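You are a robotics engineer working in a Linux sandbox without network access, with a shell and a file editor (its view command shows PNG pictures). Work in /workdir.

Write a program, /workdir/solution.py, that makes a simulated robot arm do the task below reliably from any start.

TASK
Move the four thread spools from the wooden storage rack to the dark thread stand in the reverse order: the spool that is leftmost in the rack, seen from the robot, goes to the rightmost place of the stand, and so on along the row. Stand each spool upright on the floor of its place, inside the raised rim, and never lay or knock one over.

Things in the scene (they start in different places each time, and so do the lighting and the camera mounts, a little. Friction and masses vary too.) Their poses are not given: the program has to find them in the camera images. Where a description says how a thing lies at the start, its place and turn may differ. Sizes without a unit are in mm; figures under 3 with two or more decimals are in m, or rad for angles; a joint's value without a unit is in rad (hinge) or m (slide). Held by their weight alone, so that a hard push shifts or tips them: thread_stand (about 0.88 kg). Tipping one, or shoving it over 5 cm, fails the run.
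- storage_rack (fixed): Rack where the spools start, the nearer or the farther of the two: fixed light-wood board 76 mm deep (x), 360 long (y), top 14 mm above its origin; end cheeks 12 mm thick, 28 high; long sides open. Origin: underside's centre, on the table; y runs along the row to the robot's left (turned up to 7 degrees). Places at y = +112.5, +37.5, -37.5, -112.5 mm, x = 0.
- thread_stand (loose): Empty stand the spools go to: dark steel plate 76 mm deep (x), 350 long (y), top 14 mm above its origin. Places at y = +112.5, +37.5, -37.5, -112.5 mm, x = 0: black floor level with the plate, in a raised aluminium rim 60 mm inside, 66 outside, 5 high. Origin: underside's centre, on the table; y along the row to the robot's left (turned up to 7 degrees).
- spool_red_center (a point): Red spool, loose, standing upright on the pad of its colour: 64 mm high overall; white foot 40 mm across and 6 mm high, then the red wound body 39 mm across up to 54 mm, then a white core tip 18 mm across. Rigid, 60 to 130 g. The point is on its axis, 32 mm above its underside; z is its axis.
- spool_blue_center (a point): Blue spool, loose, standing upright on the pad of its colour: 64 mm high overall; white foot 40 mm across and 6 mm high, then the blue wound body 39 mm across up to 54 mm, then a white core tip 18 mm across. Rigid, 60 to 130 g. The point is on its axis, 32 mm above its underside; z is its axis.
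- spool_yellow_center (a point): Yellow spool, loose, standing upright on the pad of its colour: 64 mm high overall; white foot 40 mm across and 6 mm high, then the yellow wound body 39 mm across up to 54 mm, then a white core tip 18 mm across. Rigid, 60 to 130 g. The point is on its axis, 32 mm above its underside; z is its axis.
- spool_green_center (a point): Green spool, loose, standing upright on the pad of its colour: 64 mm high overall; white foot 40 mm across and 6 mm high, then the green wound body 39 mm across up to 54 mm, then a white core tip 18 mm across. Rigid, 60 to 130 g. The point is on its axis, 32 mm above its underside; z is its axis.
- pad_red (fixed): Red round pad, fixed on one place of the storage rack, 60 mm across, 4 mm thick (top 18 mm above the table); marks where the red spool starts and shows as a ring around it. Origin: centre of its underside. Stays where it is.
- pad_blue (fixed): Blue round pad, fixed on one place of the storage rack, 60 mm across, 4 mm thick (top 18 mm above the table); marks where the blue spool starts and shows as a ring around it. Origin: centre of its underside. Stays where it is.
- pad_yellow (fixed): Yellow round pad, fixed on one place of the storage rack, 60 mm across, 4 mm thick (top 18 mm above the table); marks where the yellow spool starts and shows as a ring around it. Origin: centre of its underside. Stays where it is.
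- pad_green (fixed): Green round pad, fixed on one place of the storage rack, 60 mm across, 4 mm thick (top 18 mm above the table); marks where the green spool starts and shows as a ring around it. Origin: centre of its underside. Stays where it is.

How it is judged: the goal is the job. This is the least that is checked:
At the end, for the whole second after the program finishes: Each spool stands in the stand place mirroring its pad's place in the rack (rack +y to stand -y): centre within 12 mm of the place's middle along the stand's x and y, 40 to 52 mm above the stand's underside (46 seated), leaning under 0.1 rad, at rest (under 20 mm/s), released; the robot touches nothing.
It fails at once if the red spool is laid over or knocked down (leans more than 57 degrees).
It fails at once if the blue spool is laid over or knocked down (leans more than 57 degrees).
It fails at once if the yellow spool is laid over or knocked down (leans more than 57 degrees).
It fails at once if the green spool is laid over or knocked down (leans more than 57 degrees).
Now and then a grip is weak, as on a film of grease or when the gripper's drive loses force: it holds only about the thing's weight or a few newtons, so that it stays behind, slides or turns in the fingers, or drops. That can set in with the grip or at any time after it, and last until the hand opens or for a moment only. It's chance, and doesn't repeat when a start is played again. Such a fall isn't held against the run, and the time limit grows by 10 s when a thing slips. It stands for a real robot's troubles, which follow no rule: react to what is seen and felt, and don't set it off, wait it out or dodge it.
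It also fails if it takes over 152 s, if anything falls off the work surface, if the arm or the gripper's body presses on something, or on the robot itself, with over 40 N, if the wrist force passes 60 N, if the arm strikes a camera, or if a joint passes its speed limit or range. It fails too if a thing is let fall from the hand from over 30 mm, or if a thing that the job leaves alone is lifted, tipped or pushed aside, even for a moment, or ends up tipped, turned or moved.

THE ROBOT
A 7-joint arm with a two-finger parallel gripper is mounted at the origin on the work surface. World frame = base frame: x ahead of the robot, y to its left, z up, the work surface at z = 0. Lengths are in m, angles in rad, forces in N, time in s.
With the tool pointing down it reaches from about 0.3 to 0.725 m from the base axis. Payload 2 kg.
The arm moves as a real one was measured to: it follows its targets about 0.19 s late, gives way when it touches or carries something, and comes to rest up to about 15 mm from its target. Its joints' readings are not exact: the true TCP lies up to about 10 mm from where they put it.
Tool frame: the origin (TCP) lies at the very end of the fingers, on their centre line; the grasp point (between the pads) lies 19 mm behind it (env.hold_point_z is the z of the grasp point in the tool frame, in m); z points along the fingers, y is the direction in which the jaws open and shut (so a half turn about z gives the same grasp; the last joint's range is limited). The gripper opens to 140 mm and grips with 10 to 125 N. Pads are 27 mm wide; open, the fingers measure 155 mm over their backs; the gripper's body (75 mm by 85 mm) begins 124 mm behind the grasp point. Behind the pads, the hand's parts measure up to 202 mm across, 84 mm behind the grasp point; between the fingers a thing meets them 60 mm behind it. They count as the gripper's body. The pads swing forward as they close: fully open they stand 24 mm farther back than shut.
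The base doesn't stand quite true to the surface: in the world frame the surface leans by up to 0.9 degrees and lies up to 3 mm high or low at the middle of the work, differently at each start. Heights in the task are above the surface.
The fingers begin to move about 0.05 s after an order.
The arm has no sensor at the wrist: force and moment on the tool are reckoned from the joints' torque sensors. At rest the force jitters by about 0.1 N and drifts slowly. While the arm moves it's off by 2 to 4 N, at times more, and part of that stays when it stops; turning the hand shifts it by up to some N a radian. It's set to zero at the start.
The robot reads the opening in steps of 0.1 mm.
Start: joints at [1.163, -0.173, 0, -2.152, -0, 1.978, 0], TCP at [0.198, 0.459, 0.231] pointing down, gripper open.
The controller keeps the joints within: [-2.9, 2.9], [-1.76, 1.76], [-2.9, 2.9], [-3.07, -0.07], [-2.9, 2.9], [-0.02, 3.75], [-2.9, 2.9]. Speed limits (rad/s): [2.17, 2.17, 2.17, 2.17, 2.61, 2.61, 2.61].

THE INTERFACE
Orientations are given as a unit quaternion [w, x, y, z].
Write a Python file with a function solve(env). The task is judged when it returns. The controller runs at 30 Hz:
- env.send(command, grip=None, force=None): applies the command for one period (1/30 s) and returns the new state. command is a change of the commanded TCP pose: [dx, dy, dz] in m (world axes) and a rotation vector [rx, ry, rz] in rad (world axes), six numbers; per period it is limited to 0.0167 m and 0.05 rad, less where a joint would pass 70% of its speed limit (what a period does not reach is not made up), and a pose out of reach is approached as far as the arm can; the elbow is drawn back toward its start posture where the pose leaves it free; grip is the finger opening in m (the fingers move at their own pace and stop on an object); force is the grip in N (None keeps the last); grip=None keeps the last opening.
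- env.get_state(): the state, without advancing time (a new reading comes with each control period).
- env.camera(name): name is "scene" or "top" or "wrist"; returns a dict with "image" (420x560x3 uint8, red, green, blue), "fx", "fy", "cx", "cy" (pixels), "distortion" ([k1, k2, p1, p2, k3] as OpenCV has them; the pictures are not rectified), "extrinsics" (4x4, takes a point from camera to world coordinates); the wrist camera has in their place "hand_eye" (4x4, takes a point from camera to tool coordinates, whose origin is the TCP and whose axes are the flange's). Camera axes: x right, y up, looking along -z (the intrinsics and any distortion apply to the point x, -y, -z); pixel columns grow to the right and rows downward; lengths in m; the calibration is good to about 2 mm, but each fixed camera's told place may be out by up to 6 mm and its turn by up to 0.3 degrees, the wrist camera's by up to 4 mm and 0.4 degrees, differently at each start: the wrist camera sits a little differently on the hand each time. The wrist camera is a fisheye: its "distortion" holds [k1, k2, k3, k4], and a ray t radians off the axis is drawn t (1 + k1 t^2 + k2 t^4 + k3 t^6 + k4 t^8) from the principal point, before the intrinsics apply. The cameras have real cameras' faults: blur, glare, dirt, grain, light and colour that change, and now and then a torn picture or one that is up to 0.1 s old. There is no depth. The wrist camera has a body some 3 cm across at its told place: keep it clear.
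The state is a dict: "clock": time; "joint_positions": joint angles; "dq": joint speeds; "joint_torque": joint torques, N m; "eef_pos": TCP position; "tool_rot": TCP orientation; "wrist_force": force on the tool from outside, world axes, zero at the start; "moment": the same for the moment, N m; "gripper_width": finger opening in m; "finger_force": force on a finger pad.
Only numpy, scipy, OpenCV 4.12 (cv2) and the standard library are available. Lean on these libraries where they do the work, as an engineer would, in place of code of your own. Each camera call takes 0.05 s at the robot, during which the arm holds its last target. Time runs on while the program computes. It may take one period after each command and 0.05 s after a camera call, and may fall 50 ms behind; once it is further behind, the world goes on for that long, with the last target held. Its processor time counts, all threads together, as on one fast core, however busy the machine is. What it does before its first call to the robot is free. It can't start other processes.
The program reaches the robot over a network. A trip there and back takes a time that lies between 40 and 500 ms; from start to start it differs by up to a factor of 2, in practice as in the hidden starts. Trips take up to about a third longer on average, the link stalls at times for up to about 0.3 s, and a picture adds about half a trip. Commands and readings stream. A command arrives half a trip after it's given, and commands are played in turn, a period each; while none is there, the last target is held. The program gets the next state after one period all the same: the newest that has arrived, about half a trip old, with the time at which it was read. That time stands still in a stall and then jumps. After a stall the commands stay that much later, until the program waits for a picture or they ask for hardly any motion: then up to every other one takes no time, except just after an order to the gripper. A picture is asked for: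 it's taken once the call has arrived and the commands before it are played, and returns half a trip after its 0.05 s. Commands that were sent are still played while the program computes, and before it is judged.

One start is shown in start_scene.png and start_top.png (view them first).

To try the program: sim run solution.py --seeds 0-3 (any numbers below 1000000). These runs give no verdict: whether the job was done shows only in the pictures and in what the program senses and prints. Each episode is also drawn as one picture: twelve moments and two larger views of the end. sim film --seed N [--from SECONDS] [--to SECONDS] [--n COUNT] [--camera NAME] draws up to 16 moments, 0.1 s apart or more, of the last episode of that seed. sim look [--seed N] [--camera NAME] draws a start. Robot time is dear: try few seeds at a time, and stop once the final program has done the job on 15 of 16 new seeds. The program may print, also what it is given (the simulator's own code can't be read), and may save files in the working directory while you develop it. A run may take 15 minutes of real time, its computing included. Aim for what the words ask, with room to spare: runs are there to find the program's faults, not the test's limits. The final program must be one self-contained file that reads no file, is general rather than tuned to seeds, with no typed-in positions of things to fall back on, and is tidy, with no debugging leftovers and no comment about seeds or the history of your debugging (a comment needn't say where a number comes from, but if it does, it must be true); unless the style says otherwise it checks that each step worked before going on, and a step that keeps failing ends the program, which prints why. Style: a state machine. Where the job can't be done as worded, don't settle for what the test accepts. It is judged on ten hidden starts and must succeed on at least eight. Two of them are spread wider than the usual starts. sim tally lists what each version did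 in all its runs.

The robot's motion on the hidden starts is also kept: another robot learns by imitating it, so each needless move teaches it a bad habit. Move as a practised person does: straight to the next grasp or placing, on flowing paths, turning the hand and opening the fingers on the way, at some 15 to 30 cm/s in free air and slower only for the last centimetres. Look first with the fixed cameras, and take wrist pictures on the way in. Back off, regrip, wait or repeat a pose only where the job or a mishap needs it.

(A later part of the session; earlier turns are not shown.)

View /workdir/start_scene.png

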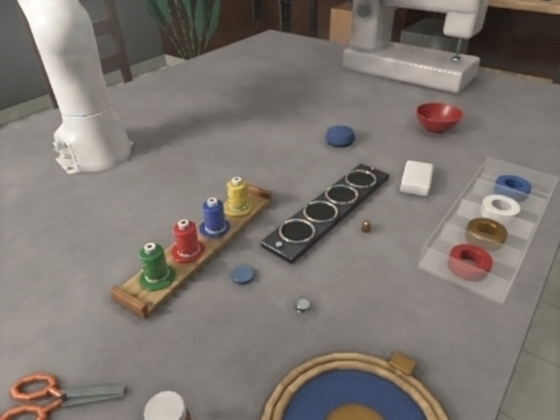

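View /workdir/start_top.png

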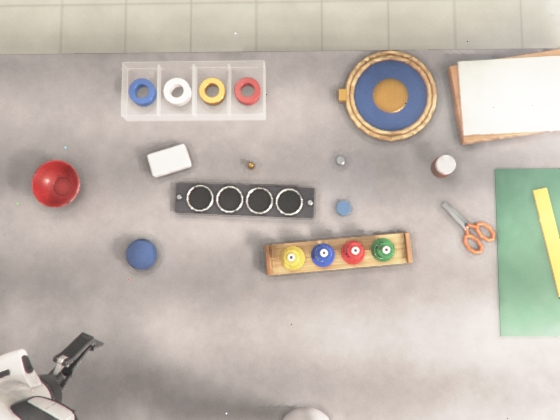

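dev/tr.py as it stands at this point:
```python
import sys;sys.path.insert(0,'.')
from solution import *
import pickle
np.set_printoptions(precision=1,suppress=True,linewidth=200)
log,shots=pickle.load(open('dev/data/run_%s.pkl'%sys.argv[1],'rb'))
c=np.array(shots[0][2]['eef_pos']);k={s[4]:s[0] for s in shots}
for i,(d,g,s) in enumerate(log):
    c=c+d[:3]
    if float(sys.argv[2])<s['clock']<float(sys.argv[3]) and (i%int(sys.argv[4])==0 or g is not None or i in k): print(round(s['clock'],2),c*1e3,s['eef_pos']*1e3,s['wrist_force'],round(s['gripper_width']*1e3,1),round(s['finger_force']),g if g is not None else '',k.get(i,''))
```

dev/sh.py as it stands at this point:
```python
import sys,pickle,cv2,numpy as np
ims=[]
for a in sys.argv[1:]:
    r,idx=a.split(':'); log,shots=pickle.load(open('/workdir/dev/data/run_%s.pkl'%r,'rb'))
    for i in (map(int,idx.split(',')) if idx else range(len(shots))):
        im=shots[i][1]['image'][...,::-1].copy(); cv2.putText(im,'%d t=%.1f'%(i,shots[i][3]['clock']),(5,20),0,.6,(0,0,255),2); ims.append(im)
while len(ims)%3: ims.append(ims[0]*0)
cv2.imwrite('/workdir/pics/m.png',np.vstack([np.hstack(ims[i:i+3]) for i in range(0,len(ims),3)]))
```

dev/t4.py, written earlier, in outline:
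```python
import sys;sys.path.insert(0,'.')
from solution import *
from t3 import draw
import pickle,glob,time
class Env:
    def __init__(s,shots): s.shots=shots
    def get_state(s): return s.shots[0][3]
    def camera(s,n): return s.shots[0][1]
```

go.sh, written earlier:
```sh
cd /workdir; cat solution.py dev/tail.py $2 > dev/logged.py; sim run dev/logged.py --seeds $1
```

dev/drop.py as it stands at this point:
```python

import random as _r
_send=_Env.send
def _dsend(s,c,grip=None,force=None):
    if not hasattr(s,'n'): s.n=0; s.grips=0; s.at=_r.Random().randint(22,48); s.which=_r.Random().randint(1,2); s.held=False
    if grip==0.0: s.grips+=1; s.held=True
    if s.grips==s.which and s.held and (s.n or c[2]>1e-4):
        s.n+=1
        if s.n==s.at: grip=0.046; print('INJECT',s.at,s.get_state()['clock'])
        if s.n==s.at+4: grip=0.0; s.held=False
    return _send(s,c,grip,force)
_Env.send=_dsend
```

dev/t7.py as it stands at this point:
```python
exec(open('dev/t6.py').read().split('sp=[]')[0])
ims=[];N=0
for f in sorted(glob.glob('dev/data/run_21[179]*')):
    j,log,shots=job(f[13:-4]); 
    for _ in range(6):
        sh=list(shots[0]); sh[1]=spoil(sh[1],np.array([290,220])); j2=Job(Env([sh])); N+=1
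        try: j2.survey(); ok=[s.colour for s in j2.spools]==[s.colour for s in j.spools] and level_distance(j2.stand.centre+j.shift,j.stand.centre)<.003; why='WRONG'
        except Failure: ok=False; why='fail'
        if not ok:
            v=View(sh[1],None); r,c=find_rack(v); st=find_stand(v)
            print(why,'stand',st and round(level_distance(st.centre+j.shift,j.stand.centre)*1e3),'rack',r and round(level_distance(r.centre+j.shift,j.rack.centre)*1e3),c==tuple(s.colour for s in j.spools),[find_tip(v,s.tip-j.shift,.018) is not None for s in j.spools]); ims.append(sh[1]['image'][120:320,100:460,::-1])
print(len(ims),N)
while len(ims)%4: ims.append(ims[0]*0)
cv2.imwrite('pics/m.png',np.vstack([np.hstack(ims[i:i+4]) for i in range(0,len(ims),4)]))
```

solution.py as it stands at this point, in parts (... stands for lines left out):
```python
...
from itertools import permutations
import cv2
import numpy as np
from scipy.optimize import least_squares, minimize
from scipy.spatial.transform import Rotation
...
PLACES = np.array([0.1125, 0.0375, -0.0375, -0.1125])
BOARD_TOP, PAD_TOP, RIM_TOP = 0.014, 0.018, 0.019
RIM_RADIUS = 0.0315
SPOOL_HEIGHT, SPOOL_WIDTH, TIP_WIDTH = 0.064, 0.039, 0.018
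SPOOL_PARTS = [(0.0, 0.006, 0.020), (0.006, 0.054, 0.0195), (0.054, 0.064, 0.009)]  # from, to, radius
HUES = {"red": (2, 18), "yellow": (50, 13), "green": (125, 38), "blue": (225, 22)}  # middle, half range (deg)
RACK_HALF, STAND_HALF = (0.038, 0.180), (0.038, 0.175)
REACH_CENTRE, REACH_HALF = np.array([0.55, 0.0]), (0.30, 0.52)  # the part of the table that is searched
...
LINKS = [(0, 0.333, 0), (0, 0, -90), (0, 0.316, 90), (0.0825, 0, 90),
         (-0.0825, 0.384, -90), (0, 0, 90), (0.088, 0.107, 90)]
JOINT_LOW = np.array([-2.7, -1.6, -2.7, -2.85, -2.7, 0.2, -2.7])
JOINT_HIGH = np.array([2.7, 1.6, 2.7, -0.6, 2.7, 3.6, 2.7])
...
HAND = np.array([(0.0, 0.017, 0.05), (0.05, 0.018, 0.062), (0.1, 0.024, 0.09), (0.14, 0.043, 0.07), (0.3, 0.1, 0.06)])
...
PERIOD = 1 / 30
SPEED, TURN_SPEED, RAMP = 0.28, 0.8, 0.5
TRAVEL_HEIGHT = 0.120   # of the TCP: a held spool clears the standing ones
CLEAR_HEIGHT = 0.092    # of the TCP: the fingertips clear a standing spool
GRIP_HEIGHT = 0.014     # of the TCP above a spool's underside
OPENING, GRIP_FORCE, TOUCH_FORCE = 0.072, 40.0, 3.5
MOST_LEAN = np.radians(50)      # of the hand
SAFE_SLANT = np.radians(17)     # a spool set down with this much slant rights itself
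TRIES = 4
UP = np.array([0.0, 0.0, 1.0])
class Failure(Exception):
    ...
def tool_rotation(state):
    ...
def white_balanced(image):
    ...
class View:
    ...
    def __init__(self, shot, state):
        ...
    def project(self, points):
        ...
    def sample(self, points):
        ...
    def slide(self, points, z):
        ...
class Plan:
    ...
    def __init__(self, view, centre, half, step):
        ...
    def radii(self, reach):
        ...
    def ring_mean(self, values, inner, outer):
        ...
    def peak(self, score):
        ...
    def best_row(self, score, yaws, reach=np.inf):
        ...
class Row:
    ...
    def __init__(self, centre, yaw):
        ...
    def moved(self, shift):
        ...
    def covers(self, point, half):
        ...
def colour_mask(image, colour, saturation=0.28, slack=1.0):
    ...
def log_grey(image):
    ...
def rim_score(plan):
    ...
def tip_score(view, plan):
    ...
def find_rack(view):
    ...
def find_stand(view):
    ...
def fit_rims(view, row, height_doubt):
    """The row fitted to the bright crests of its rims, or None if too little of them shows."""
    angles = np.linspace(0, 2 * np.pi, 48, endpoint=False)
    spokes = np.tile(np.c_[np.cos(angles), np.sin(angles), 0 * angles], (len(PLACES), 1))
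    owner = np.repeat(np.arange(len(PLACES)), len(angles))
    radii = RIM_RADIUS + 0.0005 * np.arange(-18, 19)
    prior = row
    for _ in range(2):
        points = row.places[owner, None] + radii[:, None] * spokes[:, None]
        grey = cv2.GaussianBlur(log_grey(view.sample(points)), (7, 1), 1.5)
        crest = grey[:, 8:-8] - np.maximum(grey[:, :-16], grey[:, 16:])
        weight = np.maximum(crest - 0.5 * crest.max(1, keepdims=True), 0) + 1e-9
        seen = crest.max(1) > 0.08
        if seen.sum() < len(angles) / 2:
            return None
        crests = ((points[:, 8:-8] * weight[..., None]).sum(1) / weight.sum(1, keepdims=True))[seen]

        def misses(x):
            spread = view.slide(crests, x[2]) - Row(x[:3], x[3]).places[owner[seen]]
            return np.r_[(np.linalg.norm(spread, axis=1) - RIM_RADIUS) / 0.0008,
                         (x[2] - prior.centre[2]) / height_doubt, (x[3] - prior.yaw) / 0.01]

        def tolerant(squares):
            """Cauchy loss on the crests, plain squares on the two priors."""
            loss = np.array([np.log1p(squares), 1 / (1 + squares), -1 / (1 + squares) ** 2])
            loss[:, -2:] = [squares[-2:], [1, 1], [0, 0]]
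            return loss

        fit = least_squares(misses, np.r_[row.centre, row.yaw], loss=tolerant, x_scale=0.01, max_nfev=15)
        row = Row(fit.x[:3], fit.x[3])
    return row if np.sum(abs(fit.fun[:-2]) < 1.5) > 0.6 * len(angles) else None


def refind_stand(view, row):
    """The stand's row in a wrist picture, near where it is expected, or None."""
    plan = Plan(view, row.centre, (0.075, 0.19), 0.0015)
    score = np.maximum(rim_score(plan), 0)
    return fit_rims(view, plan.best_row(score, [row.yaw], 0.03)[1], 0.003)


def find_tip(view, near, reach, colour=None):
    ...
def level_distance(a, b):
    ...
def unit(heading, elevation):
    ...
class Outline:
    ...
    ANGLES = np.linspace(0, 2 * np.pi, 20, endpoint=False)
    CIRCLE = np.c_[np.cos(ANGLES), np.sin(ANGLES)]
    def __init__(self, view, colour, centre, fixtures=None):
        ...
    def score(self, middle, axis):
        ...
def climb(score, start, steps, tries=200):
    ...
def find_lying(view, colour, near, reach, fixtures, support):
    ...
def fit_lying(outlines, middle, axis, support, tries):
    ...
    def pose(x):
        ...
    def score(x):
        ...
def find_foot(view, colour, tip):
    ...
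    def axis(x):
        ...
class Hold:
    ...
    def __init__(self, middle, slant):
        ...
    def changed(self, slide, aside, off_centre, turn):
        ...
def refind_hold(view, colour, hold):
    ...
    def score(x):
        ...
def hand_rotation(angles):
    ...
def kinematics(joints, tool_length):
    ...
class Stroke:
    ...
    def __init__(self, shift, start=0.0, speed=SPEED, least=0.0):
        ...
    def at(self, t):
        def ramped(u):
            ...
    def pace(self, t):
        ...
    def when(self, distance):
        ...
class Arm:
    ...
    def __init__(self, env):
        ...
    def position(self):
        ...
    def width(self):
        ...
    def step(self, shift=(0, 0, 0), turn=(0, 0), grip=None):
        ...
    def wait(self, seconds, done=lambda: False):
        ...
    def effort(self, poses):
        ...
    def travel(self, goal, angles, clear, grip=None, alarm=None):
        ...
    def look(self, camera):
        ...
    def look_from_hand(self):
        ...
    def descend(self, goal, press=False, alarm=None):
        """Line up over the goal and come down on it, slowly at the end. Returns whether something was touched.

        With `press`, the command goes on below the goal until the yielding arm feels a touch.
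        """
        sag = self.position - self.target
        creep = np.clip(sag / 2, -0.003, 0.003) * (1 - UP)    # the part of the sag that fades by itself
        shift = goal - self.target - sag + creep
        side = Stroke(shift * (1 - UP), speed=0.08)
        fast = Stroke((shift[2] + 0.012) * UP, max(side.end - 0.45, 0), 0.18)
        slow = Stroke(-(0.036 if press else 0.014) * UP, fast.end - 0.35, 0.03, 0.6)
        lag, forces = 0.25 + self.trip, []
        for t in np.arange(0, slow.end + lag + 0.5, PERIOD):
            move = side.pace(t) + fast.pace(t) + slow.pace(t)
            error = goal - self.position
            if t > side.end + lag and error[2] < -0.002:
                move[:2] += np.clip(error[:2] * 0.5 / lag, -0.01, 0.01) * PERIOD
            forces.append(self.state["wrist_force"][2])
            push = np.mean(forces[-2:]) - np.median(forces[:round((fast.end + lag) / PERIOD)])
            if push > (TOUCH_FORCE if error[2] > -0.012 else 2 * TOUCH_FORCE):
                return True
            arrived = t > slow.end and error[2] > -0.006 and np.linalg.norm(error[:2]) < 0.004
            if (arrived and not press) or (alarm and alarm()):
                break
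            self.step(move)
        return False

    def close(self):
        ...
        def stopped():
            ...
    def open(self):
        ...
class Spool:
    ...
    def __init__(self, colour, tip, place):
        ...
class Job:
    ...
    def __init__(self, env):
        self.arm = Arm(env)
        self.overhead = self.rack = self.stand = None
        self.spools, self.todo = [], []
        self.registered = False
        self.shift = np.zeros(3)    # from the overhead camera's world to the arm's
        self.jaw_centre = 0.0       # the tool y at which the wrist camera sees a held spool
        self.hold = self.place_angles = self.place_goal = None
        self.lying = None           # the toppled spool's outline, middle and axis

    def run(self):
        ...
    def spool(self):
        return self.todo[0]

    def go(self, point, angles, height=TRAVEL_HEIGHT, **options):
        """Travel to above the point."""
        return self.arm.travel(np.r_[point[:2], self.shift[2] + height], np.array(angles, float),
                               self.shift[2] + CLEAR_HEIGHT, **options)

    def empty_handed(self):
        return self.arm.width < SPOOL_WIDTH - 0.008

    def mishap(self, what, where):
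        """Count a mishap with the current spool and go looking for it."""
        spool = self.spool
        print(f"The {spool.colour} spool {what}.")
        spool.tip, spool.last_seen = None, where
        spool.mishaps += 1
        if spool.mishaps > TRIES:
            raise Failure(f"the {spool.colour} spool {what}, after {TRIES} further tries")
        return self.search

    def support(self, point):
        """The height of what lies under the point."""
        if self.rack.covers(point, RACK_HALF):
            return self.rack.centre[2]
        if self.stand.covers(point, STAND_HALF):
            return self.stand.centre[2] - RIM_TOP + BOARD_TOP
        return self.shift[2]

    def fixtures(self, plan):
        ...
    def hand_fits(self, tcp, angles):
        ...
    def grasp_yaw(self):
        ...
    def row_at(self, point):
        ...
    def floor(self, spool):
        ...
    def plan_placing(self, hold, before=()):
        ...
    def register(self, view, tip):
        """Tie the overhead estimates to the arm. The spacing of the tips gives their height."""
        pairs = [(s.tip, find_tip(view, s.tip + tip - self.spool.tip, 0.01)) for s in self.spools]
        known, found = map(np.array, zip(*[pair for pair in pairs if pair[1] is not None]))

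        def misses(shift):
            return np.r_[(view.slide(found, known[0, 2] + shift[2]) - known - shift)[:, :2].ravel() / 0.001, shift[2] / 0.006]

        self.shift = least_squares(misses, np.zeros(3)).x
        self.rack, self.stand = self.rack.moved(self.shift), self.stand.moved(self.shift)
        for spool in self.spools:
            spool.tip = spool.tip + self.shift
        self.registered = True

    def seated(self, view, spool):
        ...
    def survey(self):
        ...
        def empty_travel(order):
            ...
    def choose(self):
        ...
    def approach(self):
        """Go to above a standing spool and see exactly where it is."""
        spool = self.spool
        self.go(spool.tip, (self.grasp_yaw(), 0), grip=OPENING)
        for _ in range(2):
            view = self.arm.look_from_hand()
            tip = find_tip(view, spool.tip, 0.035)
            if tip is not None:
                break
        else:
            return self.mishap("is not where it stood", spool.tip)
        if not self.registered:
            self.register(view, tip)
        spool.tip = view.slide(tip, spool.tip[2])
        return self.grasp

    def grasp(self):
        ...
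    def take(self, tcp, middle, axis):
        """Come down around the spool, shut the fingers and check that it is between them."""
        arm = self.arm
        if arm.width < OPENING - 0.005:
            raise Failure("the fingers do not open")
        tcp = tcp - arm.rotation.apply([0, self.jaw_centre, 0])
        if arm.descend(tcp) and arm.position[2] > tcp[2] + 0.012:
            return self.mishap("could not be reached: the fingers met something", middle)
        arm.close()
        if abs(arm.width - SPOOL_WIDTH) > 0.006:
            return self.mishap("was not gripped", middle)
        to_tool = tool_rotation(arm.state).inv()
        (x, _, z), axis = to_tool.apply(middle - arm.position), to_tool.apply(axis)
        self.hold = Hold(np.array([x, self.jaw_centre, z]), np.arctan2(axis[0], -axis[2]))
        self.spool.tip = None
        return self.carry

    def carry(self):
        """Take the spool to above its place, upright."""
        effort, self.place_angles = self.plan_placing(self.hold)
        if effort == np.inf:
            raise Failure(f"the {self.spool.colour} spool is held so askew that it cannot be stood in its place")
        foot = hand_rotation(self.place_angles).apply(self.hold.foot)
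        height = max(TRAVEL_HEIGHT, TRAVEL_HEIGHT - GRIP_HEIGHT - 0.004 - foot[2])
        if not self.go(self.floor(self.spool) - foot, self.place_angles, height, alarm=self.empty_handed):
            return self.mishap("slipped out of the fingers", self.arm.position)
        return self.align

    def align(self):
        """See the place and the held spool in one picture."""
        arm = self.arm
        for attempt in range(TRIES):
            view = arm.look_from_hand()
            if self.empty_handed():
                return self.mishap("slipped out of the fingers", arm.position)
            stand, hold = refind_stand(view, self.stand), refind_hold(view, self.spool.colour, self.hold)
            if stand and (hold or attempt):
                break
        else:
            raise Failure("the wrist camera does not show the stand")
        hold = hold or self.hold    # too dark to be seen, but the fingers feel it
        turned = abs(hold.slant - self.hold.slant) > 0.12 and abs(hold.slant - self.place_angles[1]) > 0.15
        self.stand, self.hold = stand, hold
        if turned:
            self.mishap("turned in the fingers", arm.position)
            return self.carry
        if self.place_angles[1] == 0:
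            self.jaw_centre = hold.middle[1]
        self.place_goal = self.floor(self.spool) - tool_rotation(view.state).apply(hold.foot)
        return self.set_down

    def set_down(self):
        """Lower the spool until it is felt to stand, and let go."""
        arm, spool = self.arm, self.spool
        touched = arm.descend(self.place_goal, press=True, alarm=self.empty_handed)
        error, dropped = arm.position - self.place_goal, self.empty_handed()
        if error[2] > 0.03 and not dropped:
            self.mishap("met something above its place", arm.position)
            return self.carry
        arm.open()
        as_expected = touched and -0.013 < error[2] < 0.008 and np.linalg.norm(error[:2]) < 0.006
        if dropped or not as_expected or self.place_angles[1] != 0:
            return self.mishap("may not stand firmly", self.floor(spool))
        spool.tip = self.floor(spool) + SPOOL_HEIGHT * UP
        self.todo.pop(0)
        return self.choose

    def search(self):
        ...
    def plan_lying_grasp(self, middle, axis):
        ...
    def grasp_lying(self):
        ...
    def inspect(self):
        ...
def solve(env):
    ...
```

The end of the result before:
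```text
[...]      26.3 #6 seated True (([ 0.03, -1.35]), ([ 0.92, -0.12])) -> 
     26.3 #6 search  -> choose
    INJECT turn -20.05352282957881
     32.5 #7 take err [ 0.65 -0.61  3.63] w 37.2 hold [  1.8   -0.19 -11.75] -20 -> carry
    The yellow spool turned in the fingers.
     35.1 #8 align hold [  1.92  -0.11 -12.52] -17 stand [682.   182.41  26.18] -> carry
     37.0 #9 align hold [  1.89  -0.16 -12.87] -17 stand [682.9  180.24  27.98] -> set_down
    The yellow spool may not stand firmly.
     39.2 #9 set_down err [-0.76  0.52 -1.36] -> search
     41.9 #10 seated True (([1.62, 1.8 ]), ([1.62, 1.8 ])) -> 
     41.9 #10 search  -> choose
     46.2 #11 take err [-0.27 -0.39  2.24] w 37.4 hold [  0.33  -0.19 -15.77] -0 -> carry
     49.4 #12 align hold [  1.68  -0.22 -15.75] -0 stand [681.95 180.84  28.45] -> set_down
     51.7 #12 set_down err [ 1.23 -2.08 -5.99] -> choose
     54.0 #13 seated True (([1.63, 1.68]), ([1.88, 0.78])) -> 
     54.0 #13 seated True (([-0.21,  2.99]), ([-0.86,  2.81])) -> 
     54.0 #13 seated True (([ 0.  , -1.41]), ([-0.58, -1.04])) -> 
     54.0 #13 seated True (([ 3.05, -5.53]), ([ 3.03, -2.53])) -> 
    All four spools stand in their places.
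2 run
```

```bash
cd /workdir; python3 dev/tr.py 22905510882 44.9 49 3; python3 dev/tr.py 22905510882 55.6 58.6 3; python3 dev/sh.py 22905510882:11,13,14
```

View /workdir/pics/m.png

```text
45.1 [456.3   0.7 127.1] [454.4   4.9 123.1] [-1.5 -0.3  0.8] 38.1 23  wrist
45.13 [456.4   0.5 127. ] [454.5   4.9 123.1] [-1.6 -0.3  0.9] 38.1 23  
45.2 [457.   -1.4 124.4] [454.5   4.9 123.1] [-1.5 -0.3  0.9] 38.1 23  
45.3 [457.9  -3.7 116.8] [454.5   4.9 123.1] [-1.6 -0.3  1. ] 38.1 23  
45.42 [458.1  -4.3 104. ] [454.5   4.9 123.1] [-1.6 -0.2  1. ] 38.1 23  
45.52 [458.1  -4.3  88. ] [454.7   4.5 122.9] [-1.6 -0.1  1.1] 38.1 23  
45.58 [458.1  -4.3  72.1] [455.    3.9 122.4] [-1.2 -0.1  1.1] 38.1 23  
45.71 [458.1  -4.3  59.8] [455.2   1.7 117.8] [-1.2 -0.5  1.5] 38.1 23  
45.83 [458.1  -4.3  52.3] [455.   -0.  105.4] [ 0.1 -0.1  1. ] 38.1 23  
45.93 [458.1  -4.3  48.7] [454.2  -0.6  90.3] [ 0.4 -1.2 -0.1] 38.1 23  
45.98 [458.3  -4.4  46.3] [453.7  -0.8  82.1] [-0.6  0.2 -0.5] 38.1 23  
46.13 [458.8  -4.5  43.4] [452.2  -1.3  60. ] [-0.6 -0.2 -1.5] 38.1 23  
46.23 [459.3  -4.6  40.4] [451.9  -1.5  51.2] [-1.4  0.4 -1.7] 38.1 23  
46.33 [459.8  -4.7  37.4] [452.5  -1.7  45.9] [-1.4  0.3 -0.7] 38.1 23  
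46.42 [460.2  -4.7  34.4] [453.2  -1.8  43.9] [-1.6  0.  -0.2] 38.1 23  
46.53 [460.6  -4.8  31.4] [454.2  -1.9  42.5] [-1.7 -0.2  0.2] 38.1 23  
46.61 [460.8  -4.8  28.4] [454.8  -2.   41.2] [-1.7 -0.1  0.4] 38.1 23  
46.73 [461.   -4.8  25.4] [455.6  -2.2  38.5] [-2.1 -0.1  0.2] 38.1 23  
46.83 [461.1  -4.8  22.4] [456.   -2.4  35.6] [-2.1 -0.1  0.4] 38.1 23  
46.93 [461.1  -4.8  19.5] [456.4  -2.5  32.2] [-3.   0.5  3.2] 38.1 24  
47.01 [461.1  -4.8  17.1] [456.8  -2.5  31. ] [-2.8  0.4  3.9] 38.1 25  
47.13 [461.1  -4.8  15.5] [457.9  -2.5  30.1] [-3.   0.1  4.2] 38.1 25  
47.22 [461.1  -4.8  14.8] [458.5  -2.5  29. ] [-2.8 -0.2  4.1] 38.1 24  
47.33 [461.1  -4.8  14.7] [458.7  -2.7  26.2] [-2.3 -0.3  3.7] 38.2 24  
47.41 [461.1  -4.8  14.7] [458.7  -2.8  24.1] [-3.2 -0.3  6.2] 38.2 25  
47.43 [461.1  -4.8  15.9] [458.7  -2.8  23.6] [-3.  -0.2  6.5] 38.2 24 0.072 
47.47 [461.1  -4.8  17.1] [459.4  -2.8  23.4] [-2.2 -0.5  7.7] 38.2 25 0.072 
47.52 [461.1  -4.8  18.2] [460.5  -2.8  23.4] [-2.4 -0.4  6.1] 38.2 24 0.072 
47.57 [461.1  -4.8  19.4] [461.3  -2.8  23.4] [-1.8 -0.4  5.7] 38.2 23 0.072 
47.6 [461.1  -4.8  20.6] [461.6  -2.8  23.3] [-2.2 -0.5  7.1] 38.4 24 0.072 
47.62 [461.1  -4.8  21.7] [461.8  -2.8  23.4] [-2.1 -0.5  6.5] 38.4 23 0.072 
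47.66 [461.1  -4.8  22.9] [462.   -2.8  23.3] [-2.3 -0.6  7. ] 38.4 23 0.072 
47.69 [461.1  -4.8  24.1] [462.1  -2.8  23.3] [-2.3 -0.4  6.7] 38.4 23 0.072 
47.73 [461.1  -4.8  24.1] [461.9  -2.8  23.1] [-1.3 -0.4  3.2] 44.3 0 0.072 
47.83 [461.1  -4.8  25.8] [460.1  -2.8  20.8] [-1.1 -0.4  2. ] 70.4 0  
47.93 [461.1  -4.8  32.5] [459.5  -2.8  19.9] [-0.9 -0.5  1.8] 72.1 0  
48.02 [461.1  -4.8  46. ] [459.5  -2.8  19.9] [-0.6 -0.5  2.2] 72.1 0  
48.12 [461.1  -4.8  64.9] [459.5  -2.8  20. ] [-1.1 -0.6  1.8] 72.1 0  
48.21 [461.1  -4.8  86. ] [459.8  -2.8  20.3] [-1.1 -0.7  1.3] 72.1 0  
48.33 [461.2  -4.8 105. ] [461.3  -2.7  24.1] [-1.4 -0.6  0.8] 72.1 0  
48.42 [462.9  -6.  118.6] [462.1  -2.4  32.5] [-2.  -1.2 -0.3] 72.1 0  
48.53 [469.9 -10.6 125.4] [463.8  -2.   51.6] [-2.3 -0.4  0.5] 72.1 0  
48.6 [483.9 -20.  127.1] [465.1  -1.8  65.6] [-1.  -0.3  0.3] 72.1 0  
48.73 [504.1 -33.4 127.2] [467.   -1.6  94.6] [-2.  -0.4  0.6] 72.1 0  
48.83 [527.2 -48.7 127.2] [468.6  -2.4 110.7] [-2.4  0.5  1.1] 72.1 0  
48.93 [550.5 -64.3 127.2] [473.7  -6.1 122.9] [-2.4  0.7  1.3] 72.1 0  
55.77 [440.5 148.2 127.1] [440.6 143.7 123. ] [-1.1 -0.7  0.4] 37.5 40  wrist
55.78 [440.5 148.4 127. ] [440.6 143.7 123. ] [-1.1 -0.5  0.3] 37.5 40  
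55.9 [440.7 150.3 124.4] [440.5 144.  123. ] [-1.1 -0.5  0.2] 37.5 40  
55.97 [440.9 151.9 116.8] [440.5 144.1 123. ] [-0.9 -0.6  0.2] 37.5 40  
56.08 [440.9 151.9 104. ] [440.5 144.2 123. ] [-0.9 -0.7  0.1] 37.5 40  
56.18 [440.9 151.9  88. ] [440.5 144.4 122.9] [-1.  -0.9  0.5] 37.5 40  
56.28 [440.9 151.9  72.3] [440.5 145.5 122. ] [-1.  -1.   0.8] 37.5 40  
56.4 [440.9 151.9  60.3] [439.9 147.2 117.5] [-1.4 -0.6  1. ] 37.5 40  
56.46 [440.9 151.9  53.1] [439.5 148.  112.9] [-1.6 -0.9  1. ] 37.5 40  
56.59 [441.1 152.   49.6] [438.3 149.1  95.8] [-1.6  0.3  0. ] 37.5 40  
56.71 [441.4 152.   47.2] [436.9 149.5  77.2] [-1.9  0.1  0.2] 37.5 40  
56.78 [441.9 152.   44.3] [435.9 149.8  66.1] [-1.1 -0.1 -0.3] 37.5 40  
56.9 [442.4 152.   41.3] [435.2 150.2  53.5] [-1.5 -0.  -0.9] 37.5 40  
56.99 [443.  151.9  38.3] [435.5 150.6  48.2] [-1.3  0.7 -0.7] 37.5 40  
57.11 [443.6 151.8  35.3] [436.4 151.2  45.1] [-1.4  0.2  0.3] 37.5 40  
57.19 [444.  151.6  32.3] [437.  151.6  43.8] [-1.8  0.1  0.2] 37.5 40  
57.29 [444.4 151.4  29.3] [437.8 151.8  42.1] [-2.1 -0.2  0.1] 37.5 40  
57.4 [444.7 151.2  26.3] [438.5 151.8  39.6] [-1.5  0.1  0.1] 37.5 40  
57.5 [445.  150.9  23.3] [439.1 151.7  36.7] [-1.8  0.4  0.1] 37.5 40  
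57.6 [445.  150.9  20.4] [439.5 151.4  33.6] [-1.8  0.6  0.3] 37.5 40  
57.66 [445.  150.9  18. ] [439.8 151.3  31.8] [-1.8  0.6 -0.3] 37.5 40  
57.81 [445.  150.9  16.6] [441.1 151.5  29.6] [-3.   0.1  5.2] 37.5 41  
57.84 [445.  150.9  18.2] [441.4 151.5  29.6] [-3.   0.2  5. ] 37.5 41 0.072 
57.85 [445.  150.9  19.8] [441.5 151.5  29.6] [-3.1  0.1  5.4] 37.5 41 0.072 
57.88 [445.  150.9  21.5] [441.7 151.6  29.6] [-3.3 -0.1  6.1] 37.5 41 0.072 
57.93 [445.  150.9  23.1] [442.2 151.7  29.6] [-3.7 -0.2  7. ] 37.5 41 0.072 
57.97 [445.  150.9  24.7] [442.4 151.8  29.5] [-3.8 -0.2  7.5] 37.5 41 0.072 
58.0 [445.  150.9  26.4] [442.7 151.8  29.5] [-3.9 -0.3  8. ] 37.5 41 0.072 
58.03 [445.  150.9  28. ] [442.9 151.9  29.5] [-4.2 -0.4  8.4] 37.5 41 0.072 
58.04 [445.  150.9  29.6] [443.  151.9  29.5] [-4.1 -0.4  8.4] 37.5 41 0.072 
58.06 [445.  150.9  29.6] [443.1 152.   29.5] [-4.  -0.6  8.7] 37.5 41  
58.16 [445.  150.9  31.3] [443.2 151.9  27.7] [-2.1 -0.5  1.4] 53.7 0  
58.3 [445.  150.9  37.9] [441.4 151.   23.6] [-1.6 -1.  -0. ] 72.1 0  
58.41 [445.  150.9  51.1] [441.5 150.9  23.7] [-1.8 -1.   0.7] 72.1 0  
58.51 [445.  150.9  70.2] [441.6 151.   23.8] [-1.8 -0.8  0.4] 72.1 0  
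58.57 [445.  150.9  92. ] [441.9 151.1  24.3] [-2.1 -0.6  0.3] 72.1 0
```

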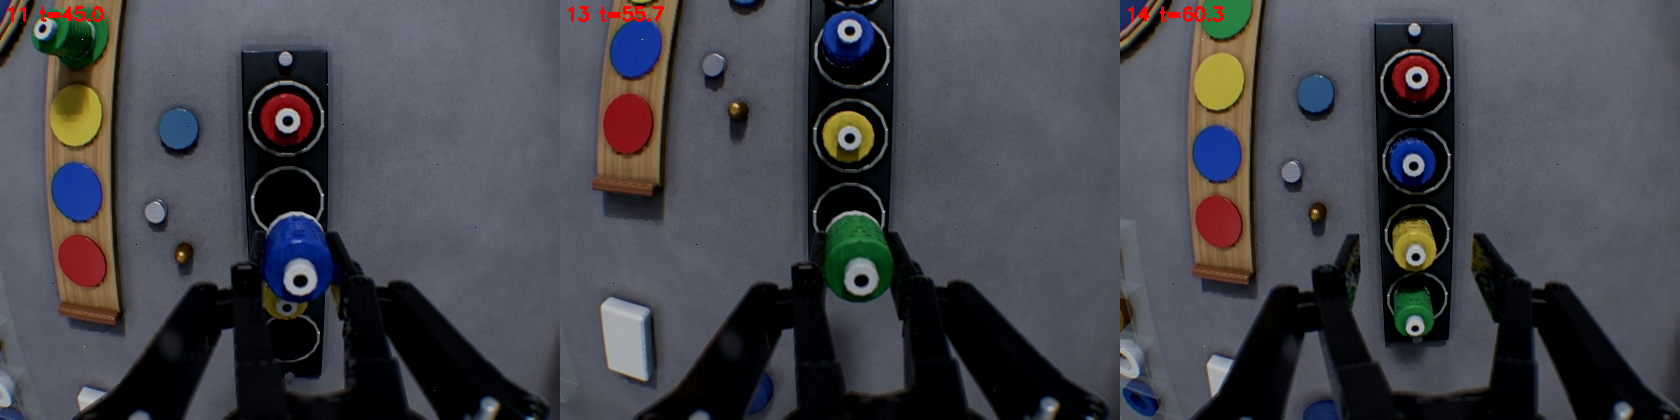

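```bash
cd /workdir; python3 - <<'E'
s=open('solution.py').read()
def rep(a,b):
    global s
    assert a in s,a
    s=s.replace(a,b)
rep("if t > side.end + lag and error[2]","if t > max(side.end, fast.end - 0.15) + lag and error[2]")
rep("TRIES = 4\n","TRIES, MOST_MISHAPS = 4, 6      # pictures per look; mishaps per spool\n")
a=s.index("    def mishap("); b=s.index("    def support(")
s=s[:a]+'''    def count_mishap(self, what):
        spool = self.spool
        spool.mishaps += 1
        if spool.mishaps > MOST_MISHAPS:
            raise Failure(f"too many mishaps with the {spool.colour} spool; last, it {what}")
        print(f"The {spool.colour} spool {what}.")

    def lose(self, what, where):
        """Count a mishap that leaves the current spool's pose unknown, and go looking for it."""
        self.count_mishap(what)
        self.spool.tip, self.spool.last_seen = None, where
        return self.search

'''+s[b:]
rep('self.mishap("turned in the fingers", arm.position)','self.count_mishap("turned in the fingers")')
rep('self.mishap("met something above its place", arm.position)','self.count_mishap("met something above its place")')
rep('return self.mishap("slipped out of the fingers", self.arm.position)','return self.slipped')
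rep('return self.mishap("slipped out of the fingers", arm.position)','return self.slipped')
s=s.replace("self.mishap(","self.lose(")
rep('''    def empty_handed(self):
        return self.arm.width < SPOOL_WIDTH - 0.008''','''    def grip_lost(self):
        return self.arm.width < self.grip_width - 0.007''')
s=s.replace("empty_handed","grip_lost")
rep("self.hold = self.place_angles","self.hold = self.grip_width = self.place_angles")
rep("        self.spool.tip = None\n        return self.carry","        self.grip_width, self.spool.tip = arm.width, None\n        return self.carry")
rep('''    def align(self):''','''    def slipped(self):
        """The fingers have closed further: either they have caught the tip or the spool is gone."""
        arm = self.arm
        arm.wait(0.3, lambda: arm.width < TIP_WIDTH / 2)
        if abs(arm.width - TIP_WIDTH) > 0.005:
            return self.lose("slipped out of the fingers", self.slip_point)
        self.count_mishap("slid down and hangs by its tip")
        self.hold = Hold(np.array([0, self.jaw_centre, -0.007]) - SPOOL_HEIGHT / 2 * self.hold.axis, self.hold.slant)
        self.grip_width = arm.width
        return self.carry

    def align(self):''')
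rep("        arm = self.arm\n        arm.wait(0.3, lambda: arm.width < TIP","        arm, where = self.arm, self.arm.position\n        arm.wait(0.3, lambda: arm.width < TIP")
rep("self.slip_point","where")
rep('''        pairs = [(s.tip, find_tip(view, s.tip + tip - self.spool.tip, 0.01)) for s in self.spools]
        known, found = map(np.array, zip(*[pair for pair in pairs if pair[1] is not None]))''','''        others = [(s.tip, find_tip(view, s.tip + tip - self.spool.tip, 0.01)) for s in self.todo[1:]]
        known, found = map(np.array, zip((self.spool.tip, tip), *[pair for pair in others if pair[1] is not None]))''')
rep("        if not self.registered:\n","        if not self.registered and not any(s.mishaps for s in self.spools):\n")
open('solution.py','w').write(s)
E
sed -i 's/s.at=_r.Random().randint(22,48)/s.at=_r.Random().randint(30,46)/' dev/drop.py; bash dev/go.sh 22-25 dev/drop.py | grep -v "drawn"
```

```text
seed 22: ran (66.87 s, 1.68 s of it while the program computed)
  peaks (forces smoothed over 0.04 s; joint_speed as a share of its limit): {'wrist_N': 9.68, 'joint_speed': 0.41}
  printed:
    /workdir/dev/data/run_23276241357.pkl
      3.7 #1 register [6.24 1.46 2.17] trip 0.26 -> 
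      6.3 #1 take err [-0.57  3.    1.77] w 37.5 hold [ -2.92   0.   -16.25] 0 -> carry
      9.7 #2 align hold [ -2.62  -0.54 -16.24] 0 stand [492.52 -68.92  19.61] -> set_down
     11.8 #2 set_down err [-2.47 -1.88  1.78] -> choose
     16.5 #3 take err [-0.55  1.    2.27] w 37.5 hold [ -0.75  -0.54 -15.75] 1 -> carry
    INJECT 39 17.8583
     19.2 #4 align hold [ -0.75  -0.54 -15.75] 1 stand [492.52 -68.92  19.61] -> slipped
    The red spool slipped out of the fingers.
     22.7 #6 search [551.92  25.06  26.68] [ 0.92  0.39 -0.1 ] -> grasp_lying
     22.7 #6 plan_lying_grasp None -> 
     26.6 #7 take err [-0.64  0.51  2.65] w 37.4 hold [ -0.31  -0.54 -15.36] 1 -> carry
     29.3 #8 align hold [  0.52  -0.5  -15.35] 1 stand [492.95 -68.26  20.19] -> set_down
     31.5 #8 set_down err [-1.34 -1.51  0.69] -> choose
     36.2 #9 take err [-0.9   0.31  2.26] w 37.4 hold [ -0.09  -0.5  -15.75] 1 -> carry
     38.6 #10 align hold [  1.27  -0.58 -15.74] 1 stand [492.97 -68.38  21.04] -> set_down
     40.8 #10 set_down err [-0.6   0.87 -0.62] -> choose
     45.5 #12 search [556.02  26.36  18.62] [0.93 0.32 0.15] -> grasp_lying
     45.5 #12 plan_lying_grasp [-70.94 -35.  ] -> 
     52.4 #13 take err [ 0.25 -3.17  3.39] w 36.9 hold [ 2.57 -0.58 -5.76] 40 -> carry
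     57.7 #14 align hold [ 1.31  0.01 -4.  ] 40 stand [490.16 -68.77  19.9 ] -> set_down
    The red spool may not stand firmly.
     60.0 #14 set_down err [-2.89  0.34 -0.46] -> search
     63.4 #15 seated True (([-2.55, -1.8 ]), ([-2.58, -1.61])) -> 
     63.4 #15 search [556.02  26.36  18.62] [0.93 0.32 0.15] -> choose
     65.3 #16 seated True (([-0.77, -2.69]), ([ 0.98, -3.98])) -> 
     65.3 #16 seated True (([ 1.15, -1.93]), ([ 3.26, -2.8 ])) -> 
     65.3 #16 seated True (([ 2.15, -0.81]), ([ 3.48, -0.48])) -> 
     65.3 #16 seated True (([-2.51, -1.95]), ([-1.17, -0.84])) -> 
    All four spools stand in their places.
seed 23: ran (70.08 s, 1.01 s of it while the program computed)
  peaks (forces smoothed over 0.04 s; joint_speed as a share of its limit): {'wrist_N': 9.86, 'joint_speed': 0.52}
  printed:
    /workdir/dev/data/run_23276010539.pkl
      3.4 #1 register [3.88 2.09 8.14] trip 0.22 -> 
      5.6 #1 take err [1.85 0.45 1.51] w 37.4 hold [ -0.88   0.   -16.47] -1 -> carry
    INJECT 36 6.75
    The green spool slipped out of the fingers.
     11.8 #3 search [591.34  91.17  24.97] [ 0.31  0.95 -0.09] -> grasp_lying
     11.8 #3 plan_lying_grasp [-18.06 -45.  ] -> 
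     17.7 #4 take err [-6.79  1.63  7.72] w 37.8 hold [ 5.71  0.   -3.08] 49 -> carry
     22.7 #5 align hold [10.06 -1.31 -4.83] 56 stand [696.32  55.21  30.44] -> set_down
    The green spool may not stand firmly.
     24.9 #5 set_down err [-2.92  1.96  0.71] -> search
     28.6 #6 seated False (([-0.94,  5.82]), ([-0.95, 14.69])) -> 
     28.6 #6 search [591.34  91.17  24.97] [ 0.31  0.95 -0.09] -> approach
     32.0 #7 take err [-3.28 -1.59  3.69] w 37.4 hold [  1.82   0.   -14.35] 0 -> carry
     33.8 #8 align hold [  3.16  -0.64 -14.37] 0 stand [699.13  55.95  31.8 ] -> set_down
     35.8 #8 set_down err [-3.75 -0.76 -0.71] -> choose
     41.0 #9 take err [-0.83 -0.16  2.87] w 37.4 hold [  0.12  -0.64 -15.14] -0 -> carry
     43.8 #10 align hold [  1.39  -0.63 -15.12] -0 stand [699.01  57.09  34.24] -> set_down
     46.2 #10 set_down err [-0.51 -0.71 -5.25] -> choose
     51.1 #11 take err [-0.8  -1.66  3.07] w 37.4 hold [  1.58  -0.63 -14.95] -1 -> carry
     53.7 #12 align hold [  2.97  -0.6  -14.98] -1 stand [699.36  56.52  33.04] -> set_down
     55.9 #12 set_down err [-1.14 -1.25 -3.27] -> choose
     60.9 #13 take err [-0.86 -0.5   2.91] w 37.4 hold [  0.46  -0.6  -15.1 ] -1 -> carry
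     63.9 #14 align hold [  1.69  -0.69 -15.08] -1 stand [698.58  56.98  35.47] -> set_down
     66.2 #14 set_down err [-0.56 -2.19 -7.44] -> choose
     68.5 #15 seated True (([-2.72,  3.78]), ([-2.15,  3.18])) -> 
     68.5 #15 seated True (([ 0.18, -2.72]), ([-1.1 , -2.11])) -> 
     68.5 #15 seated True (([ 0.35, -3.18]), ([-0.42, -3.07])) -> 
     68.5 #15 seated True (([ 0.63, -6.64]), ([ 1.26, -8.47])) -> 
    All four spools stand in their places.
seed 24: ran (68.81 s, 1.22 s of it while the program computed)
  peaks (forces smoothed over 0.04 s; joint_speed as a share of its limit): {'wrist_N': 7.55, 'joint_speed': 0.45}
  printed:
    /workdir/dev/data/run_23276012769.pkl
      3.5 #1 register [ 12.91 -13.55   3.23] trip 0.19 -> 
      5.8 #1 take err [ 2.51 -0.46  1.39] w 37.5 hold [  0.12   0.   -16.59] -1 -> carry
      8.9 #2 align hold [  1.31   3.03 -16.59] -1 stand [ 621.85 -180.38   22.96] -> set_down
     11.0 #2 set_down err [ 0.02  1.69 -2.56] -> choose
     15.6 #3 take err [-3.58  2.41  3.03] w 37.4 hold [ -2.05   3.03 -15.03] 1 -> carry
    INJECT 30 16.5333
    The green spool slipped out of the fingers.
     23.1 #6 search [ 562.68 -183.55   20.54] [-0.09 -1.   -0.04] -> grasp_lying
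     23.1 #6 plan_lying_grasp [-5.09 35.  ] -> 
     28.9 #7 take err [ 1.37  0.51 12.28] w 36.8 hold [-7.58  3.03  1.6 ] -53 -> carry
     34.3 #9 align hold [-7.58  3.03  1.6 ] -53 stand [ 612.13 -174.76   26.5 ] -> set_down
    The green spool may not stand firmly.
     36.4 #9 set_down err [-0.81 -3.32  3.41] -> search
     40.0 #10 seated False (([-0.69,  9.33]), ([-0.24, 11.97])) -> 
     40.0 #10 search [ 562.68 -183.55   20.54] [-0.09 -1.   -0.04] -> approach
     43.6 #11 take err [-5.5   1.08  4.15] w 37.4 hold [ -1.03   3.03 -13.91] -0 -> carry
     45.3 #12 align hold [  0.35   3.16 -13.9 ] -0 stand [ 609.88 -176.78   24.34] -> set_down
     47.5 #12 set_down err [-2.25  0.59 -1.3 ] -> choose
     51.9 #13 take err [-4.76  0.89  2.81] w 37.4 hold [ -0.53   3.16 -15.25] 0 -> carry
     54.3 #14 align hold [  0.36   3.21 -15.25] 0 stand [ 609.97 -178.13   24.94] -> set_down
     56.3 #14 set_down err [-0.91  0.34 -1.47] -> choose
     60.8 #15 take err [-5.01  0.72  2.37] w 37.4 hold [ -0.31   3.21 -15.69] 1 -> carry
     63.4 #16 align hold [  1.     3.1  -15.72] 1 stand [ 609.85 -178.15   23.16] -> set_down
     65.5 #16 set_down err [-0.95 -0.25 -0.68] -> choose
     67.3 #17 seated True (([2.42, 0.65]), ([4.23, 0.39])) -> 
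     67.3 #17 seated True (([-0.18, -0.25]), ([2.46, 6.65])) -> 
     67.3 #17 seated True (([-0.04, -0.39]), ([ 0.35, -0.91])) -> 
     67.3 #17 seated True (([-1.3 , -0.17]), ([0.05, 0.92])) -> 
    All four spools stand in their places.
seed 25: ran (73.73 s, 1.16 s of it while the program computed)
  peaks (forces smoothed over 0.04 s; joint_speed as a share of its limit): {'wrist_N': 9.68, 'joint_speed': 0.47}
  printed:
    /workdir/dev/data/run_23276241468.pkl
      3.6 #1 register [12.71 -0.7   5.86] trip 0.25 -> 
      6.0 #1 take err [ 2.54 -0.88  0.91] w 37.4 hold [  0.51   0.   -17.08] -1 -> carry
    INJECT 36 7.15
    The blue spool slipped out of the fingers.
     12.1 #3 search [ 592.57 -111.52   23.36] [-0.5  -0.86  0.07] -> grasp_lying
     12.1 #3 plan_lying_grasp None -> 
     16.5 #4 take err [-2.05  0.07  2.82] w 37.4 hold [  0.09   0.   -15.2 ] 0 -> carry
     19.4 #5 align hold [ -1.93   3.2  -15.21] 0 stand [662.72 -55.72  26.97] -> set_down
     21.5 #5 set_down err [-0.69 -0.6   1.14] -> choose
     26.4 #6 take err [-4.7  -0.86  2.16] w 37.4 hold [  0.8   3.2 -15.9] -1 -> carry
    The red spool slipped out of the fingers.
     29.7 #7 seated False None -> 
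     29.7 #7 search [ 592.57 -111.52   23.36] [-0.5  -0.86  0.07] -> grasp
     32.3 #7 take err [-4.69 -2.22  2.52] w 37.4 hold [  2.23   3.2  -15.55] -0 -> carry
     34.8 #8 align hold [  3.94   2.46 -15.08] -0 stand [662.99 -55.93  24.88] -> set_down
     37.3 #8 set_down err [-0.24 -1.11 -0.72] -> choose
     42.3 #9 take err [-4.17 -1.09  2.41] w 37.4 hold [  1.11   2.46 -15.64] -0 -> carry
     44.9 #10 align hold [  2.43   2.85 -15.62] -0 stand [662.9  -55.43  27.2 ] -> set_down
     47.1 #10 set_down err [-1.05  0.26 -3.22] -> choose
     51.6 #12 search [ 578.24 -103.26   19.48] [-0.45 -0.89 -0.09] -> grasp_lying
     51.6 #12 plan_lying_grasp [-27.05  45.  ] -> 
     58.4 #13 take err [1.91 2.09 4.59] w 36.5 hold [-5.16  2.85 -6.7 ] -44 -> carry
     64.2 #15 align hold [-5.16  2.85 -6.7 ] -44 stand [663.67 -53.1   26.39] -> set_down
    The blue spool may not stand firmly.
     66.7 #15 set_down err [-1.68 -2.62 -4.72] -> search
     70.3 #16 seated True (([-0.03,  0.3 ]), ([-0.31,  0.37])) -> 
     70.3 #16 search [ 578.24 -103.26   19.48] [-0.45 -0.89 -0.09] -> choose
     72.2 #17 seated True (([-0.  , -0.22]), ([-2.77, -4.35])) -> 
     72.2 #17 seated True (([ 2.32, -1.93]), ([ 2.33, -4.81])) -> 
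     72.2 #17 seated True (([ 1.28, -1.63]), ([ 0.31, -1.19])) -> 
     72.2 #17 seated True (([ 0.59, -2.04]), ([-0.74, -1.77])) -> 
    All four spools stand in their places.
4 run
```

```bash
cd /workdir; cat > dev/t9.py <<'E'
import sys;sys.path.insert(0,'dev')
from t4 import *
E=[];Y=[]
for f in sorted(glob.glob('dev/data/run_21[179]*')):
    j,log,shots=job(f[13:-4])
    if len(shots)!=10: continue
    z=[];y=[]
    for i in range(4):
        nm,c,a,b,k=shots[2+2*i]; j.stand=refind_stand(View(c,b),j.stand)
        kk=next(q for q in range(k,len(log)) if log[q][1]); 
        kg=max(q for q in range(k) if log[q][1]==0.0); zg=next(log[q][2] for q in range(kg,k) if log[q][2]['finger_force']>20)['eef_pos'][2]
        z.append(j.stand.centre[2]-(log[kk+3][2]['eef_pos'][2]-zg+j.rack.centre[2]+.005)); y.append(j.stand.centre[1])
    print(np.array(z)*1e3,[s.place for s in j.todo]); E.append(np.array(z)); Y.append(np.array(y)-np.mean(y))
E=np.array(E)*1e3;print(E.mean(),E.std(),(E-E.mean(1,keepdims=True)).std(),np.std(Y)*1e3)
E
python3 dev/t9.py; cp solution.py dev/v2.py; python3 - <<'E'
s=open('solution.py').read()
def rep(a,b):
    global s
    assert a in s,a
    s=s.replace(a,b)
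rep("axis=1) - RIM_RADIUS) / 0.0008,\n                         (x[2] - prior.centre[2]) / height_doubt, (x[3] - prior.yaw) / 0.01]","axis=1) - x[4]) / 0.0008,\n                         (x[2] - prior.centre[2]) / height_doubt, (x[3] - prior.yaw) / 0.01, (x[4] - RIM_RADIUS) / 0.001]")
rep("on the two priors","on the three priors")
rep("loss[:, -2:] = [squares[-2:], [1, 1], [0, 0]]","loss[:, -3:] = [squares[-3:], np.ones(3), np.zeros(3)]")
rep("np.r_[row.centre, row.yaw], loss","np.r_[row.centre, row.yaw, RIM_RADIUS], loss")
rep("fit.fun[:-2]","fit.fun[:-3]")
rep("0.03)[1], 0.003)","0.03)[1], 0.002)")
open('solution.py','w').write(s)
E
python3 dev/t9.py
```

```text
[1.1 0.4 1.1 0.9] [3, 0, 2, 1]
[4.8 2.5 4.8 1.1] [2, 1, 3, 0]
[ 0.4  0.4  0.1 -0.8] [3, 1, 2, 0]
[ 0.6  2.  -0.8  1.9] [2, 1, 3, 0]
[2.1 1.7 2.3 1.7] [3, 0, 2, 1]
[1.7 1.7 2.1 2.6] [3, 0, 2, 1]
[-3.2  2.7  0.5 -1.2] [3, 0, 1, 2]
[-2.3  5.4  0.8  4.2] [3, 0, 2, 1]
[3.5 0.2 2.5 1.1] [3, 0, 2, 1]
1.4010076972054426 1.824925315562046 1.4864767261017529 0.526580222744392
[ 1.  -0.2  0.7  0.3] [3, 0, 2, 1]
[4.5 2.1 4.7 0.3] [2, 1, 3, 0]
[-0.  -0.5 -0.3 -2.1] [3, 1, 2, 0]
[ 0.3  1.5 -0.8  1.7] [2, 1, 3, 0]
[1.5 0.6 1.7 0.7] [3, 0, 2, 1]
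[1.1 0.9 1.4 1.4] [3, 0, 2, 1]
[-4.1  1.3 -0.7 -2.2] [3, 0, 1, 2]
[-3.1  4.1 -0.6  3. ] [3, 0, 2, 1]
[ 3.1 -0.6  2.2  0.3] [3, 0, 2, 1]
0.6962264860631171 1.882512501583719 1.4774683529225432 0.5144000674441108
```

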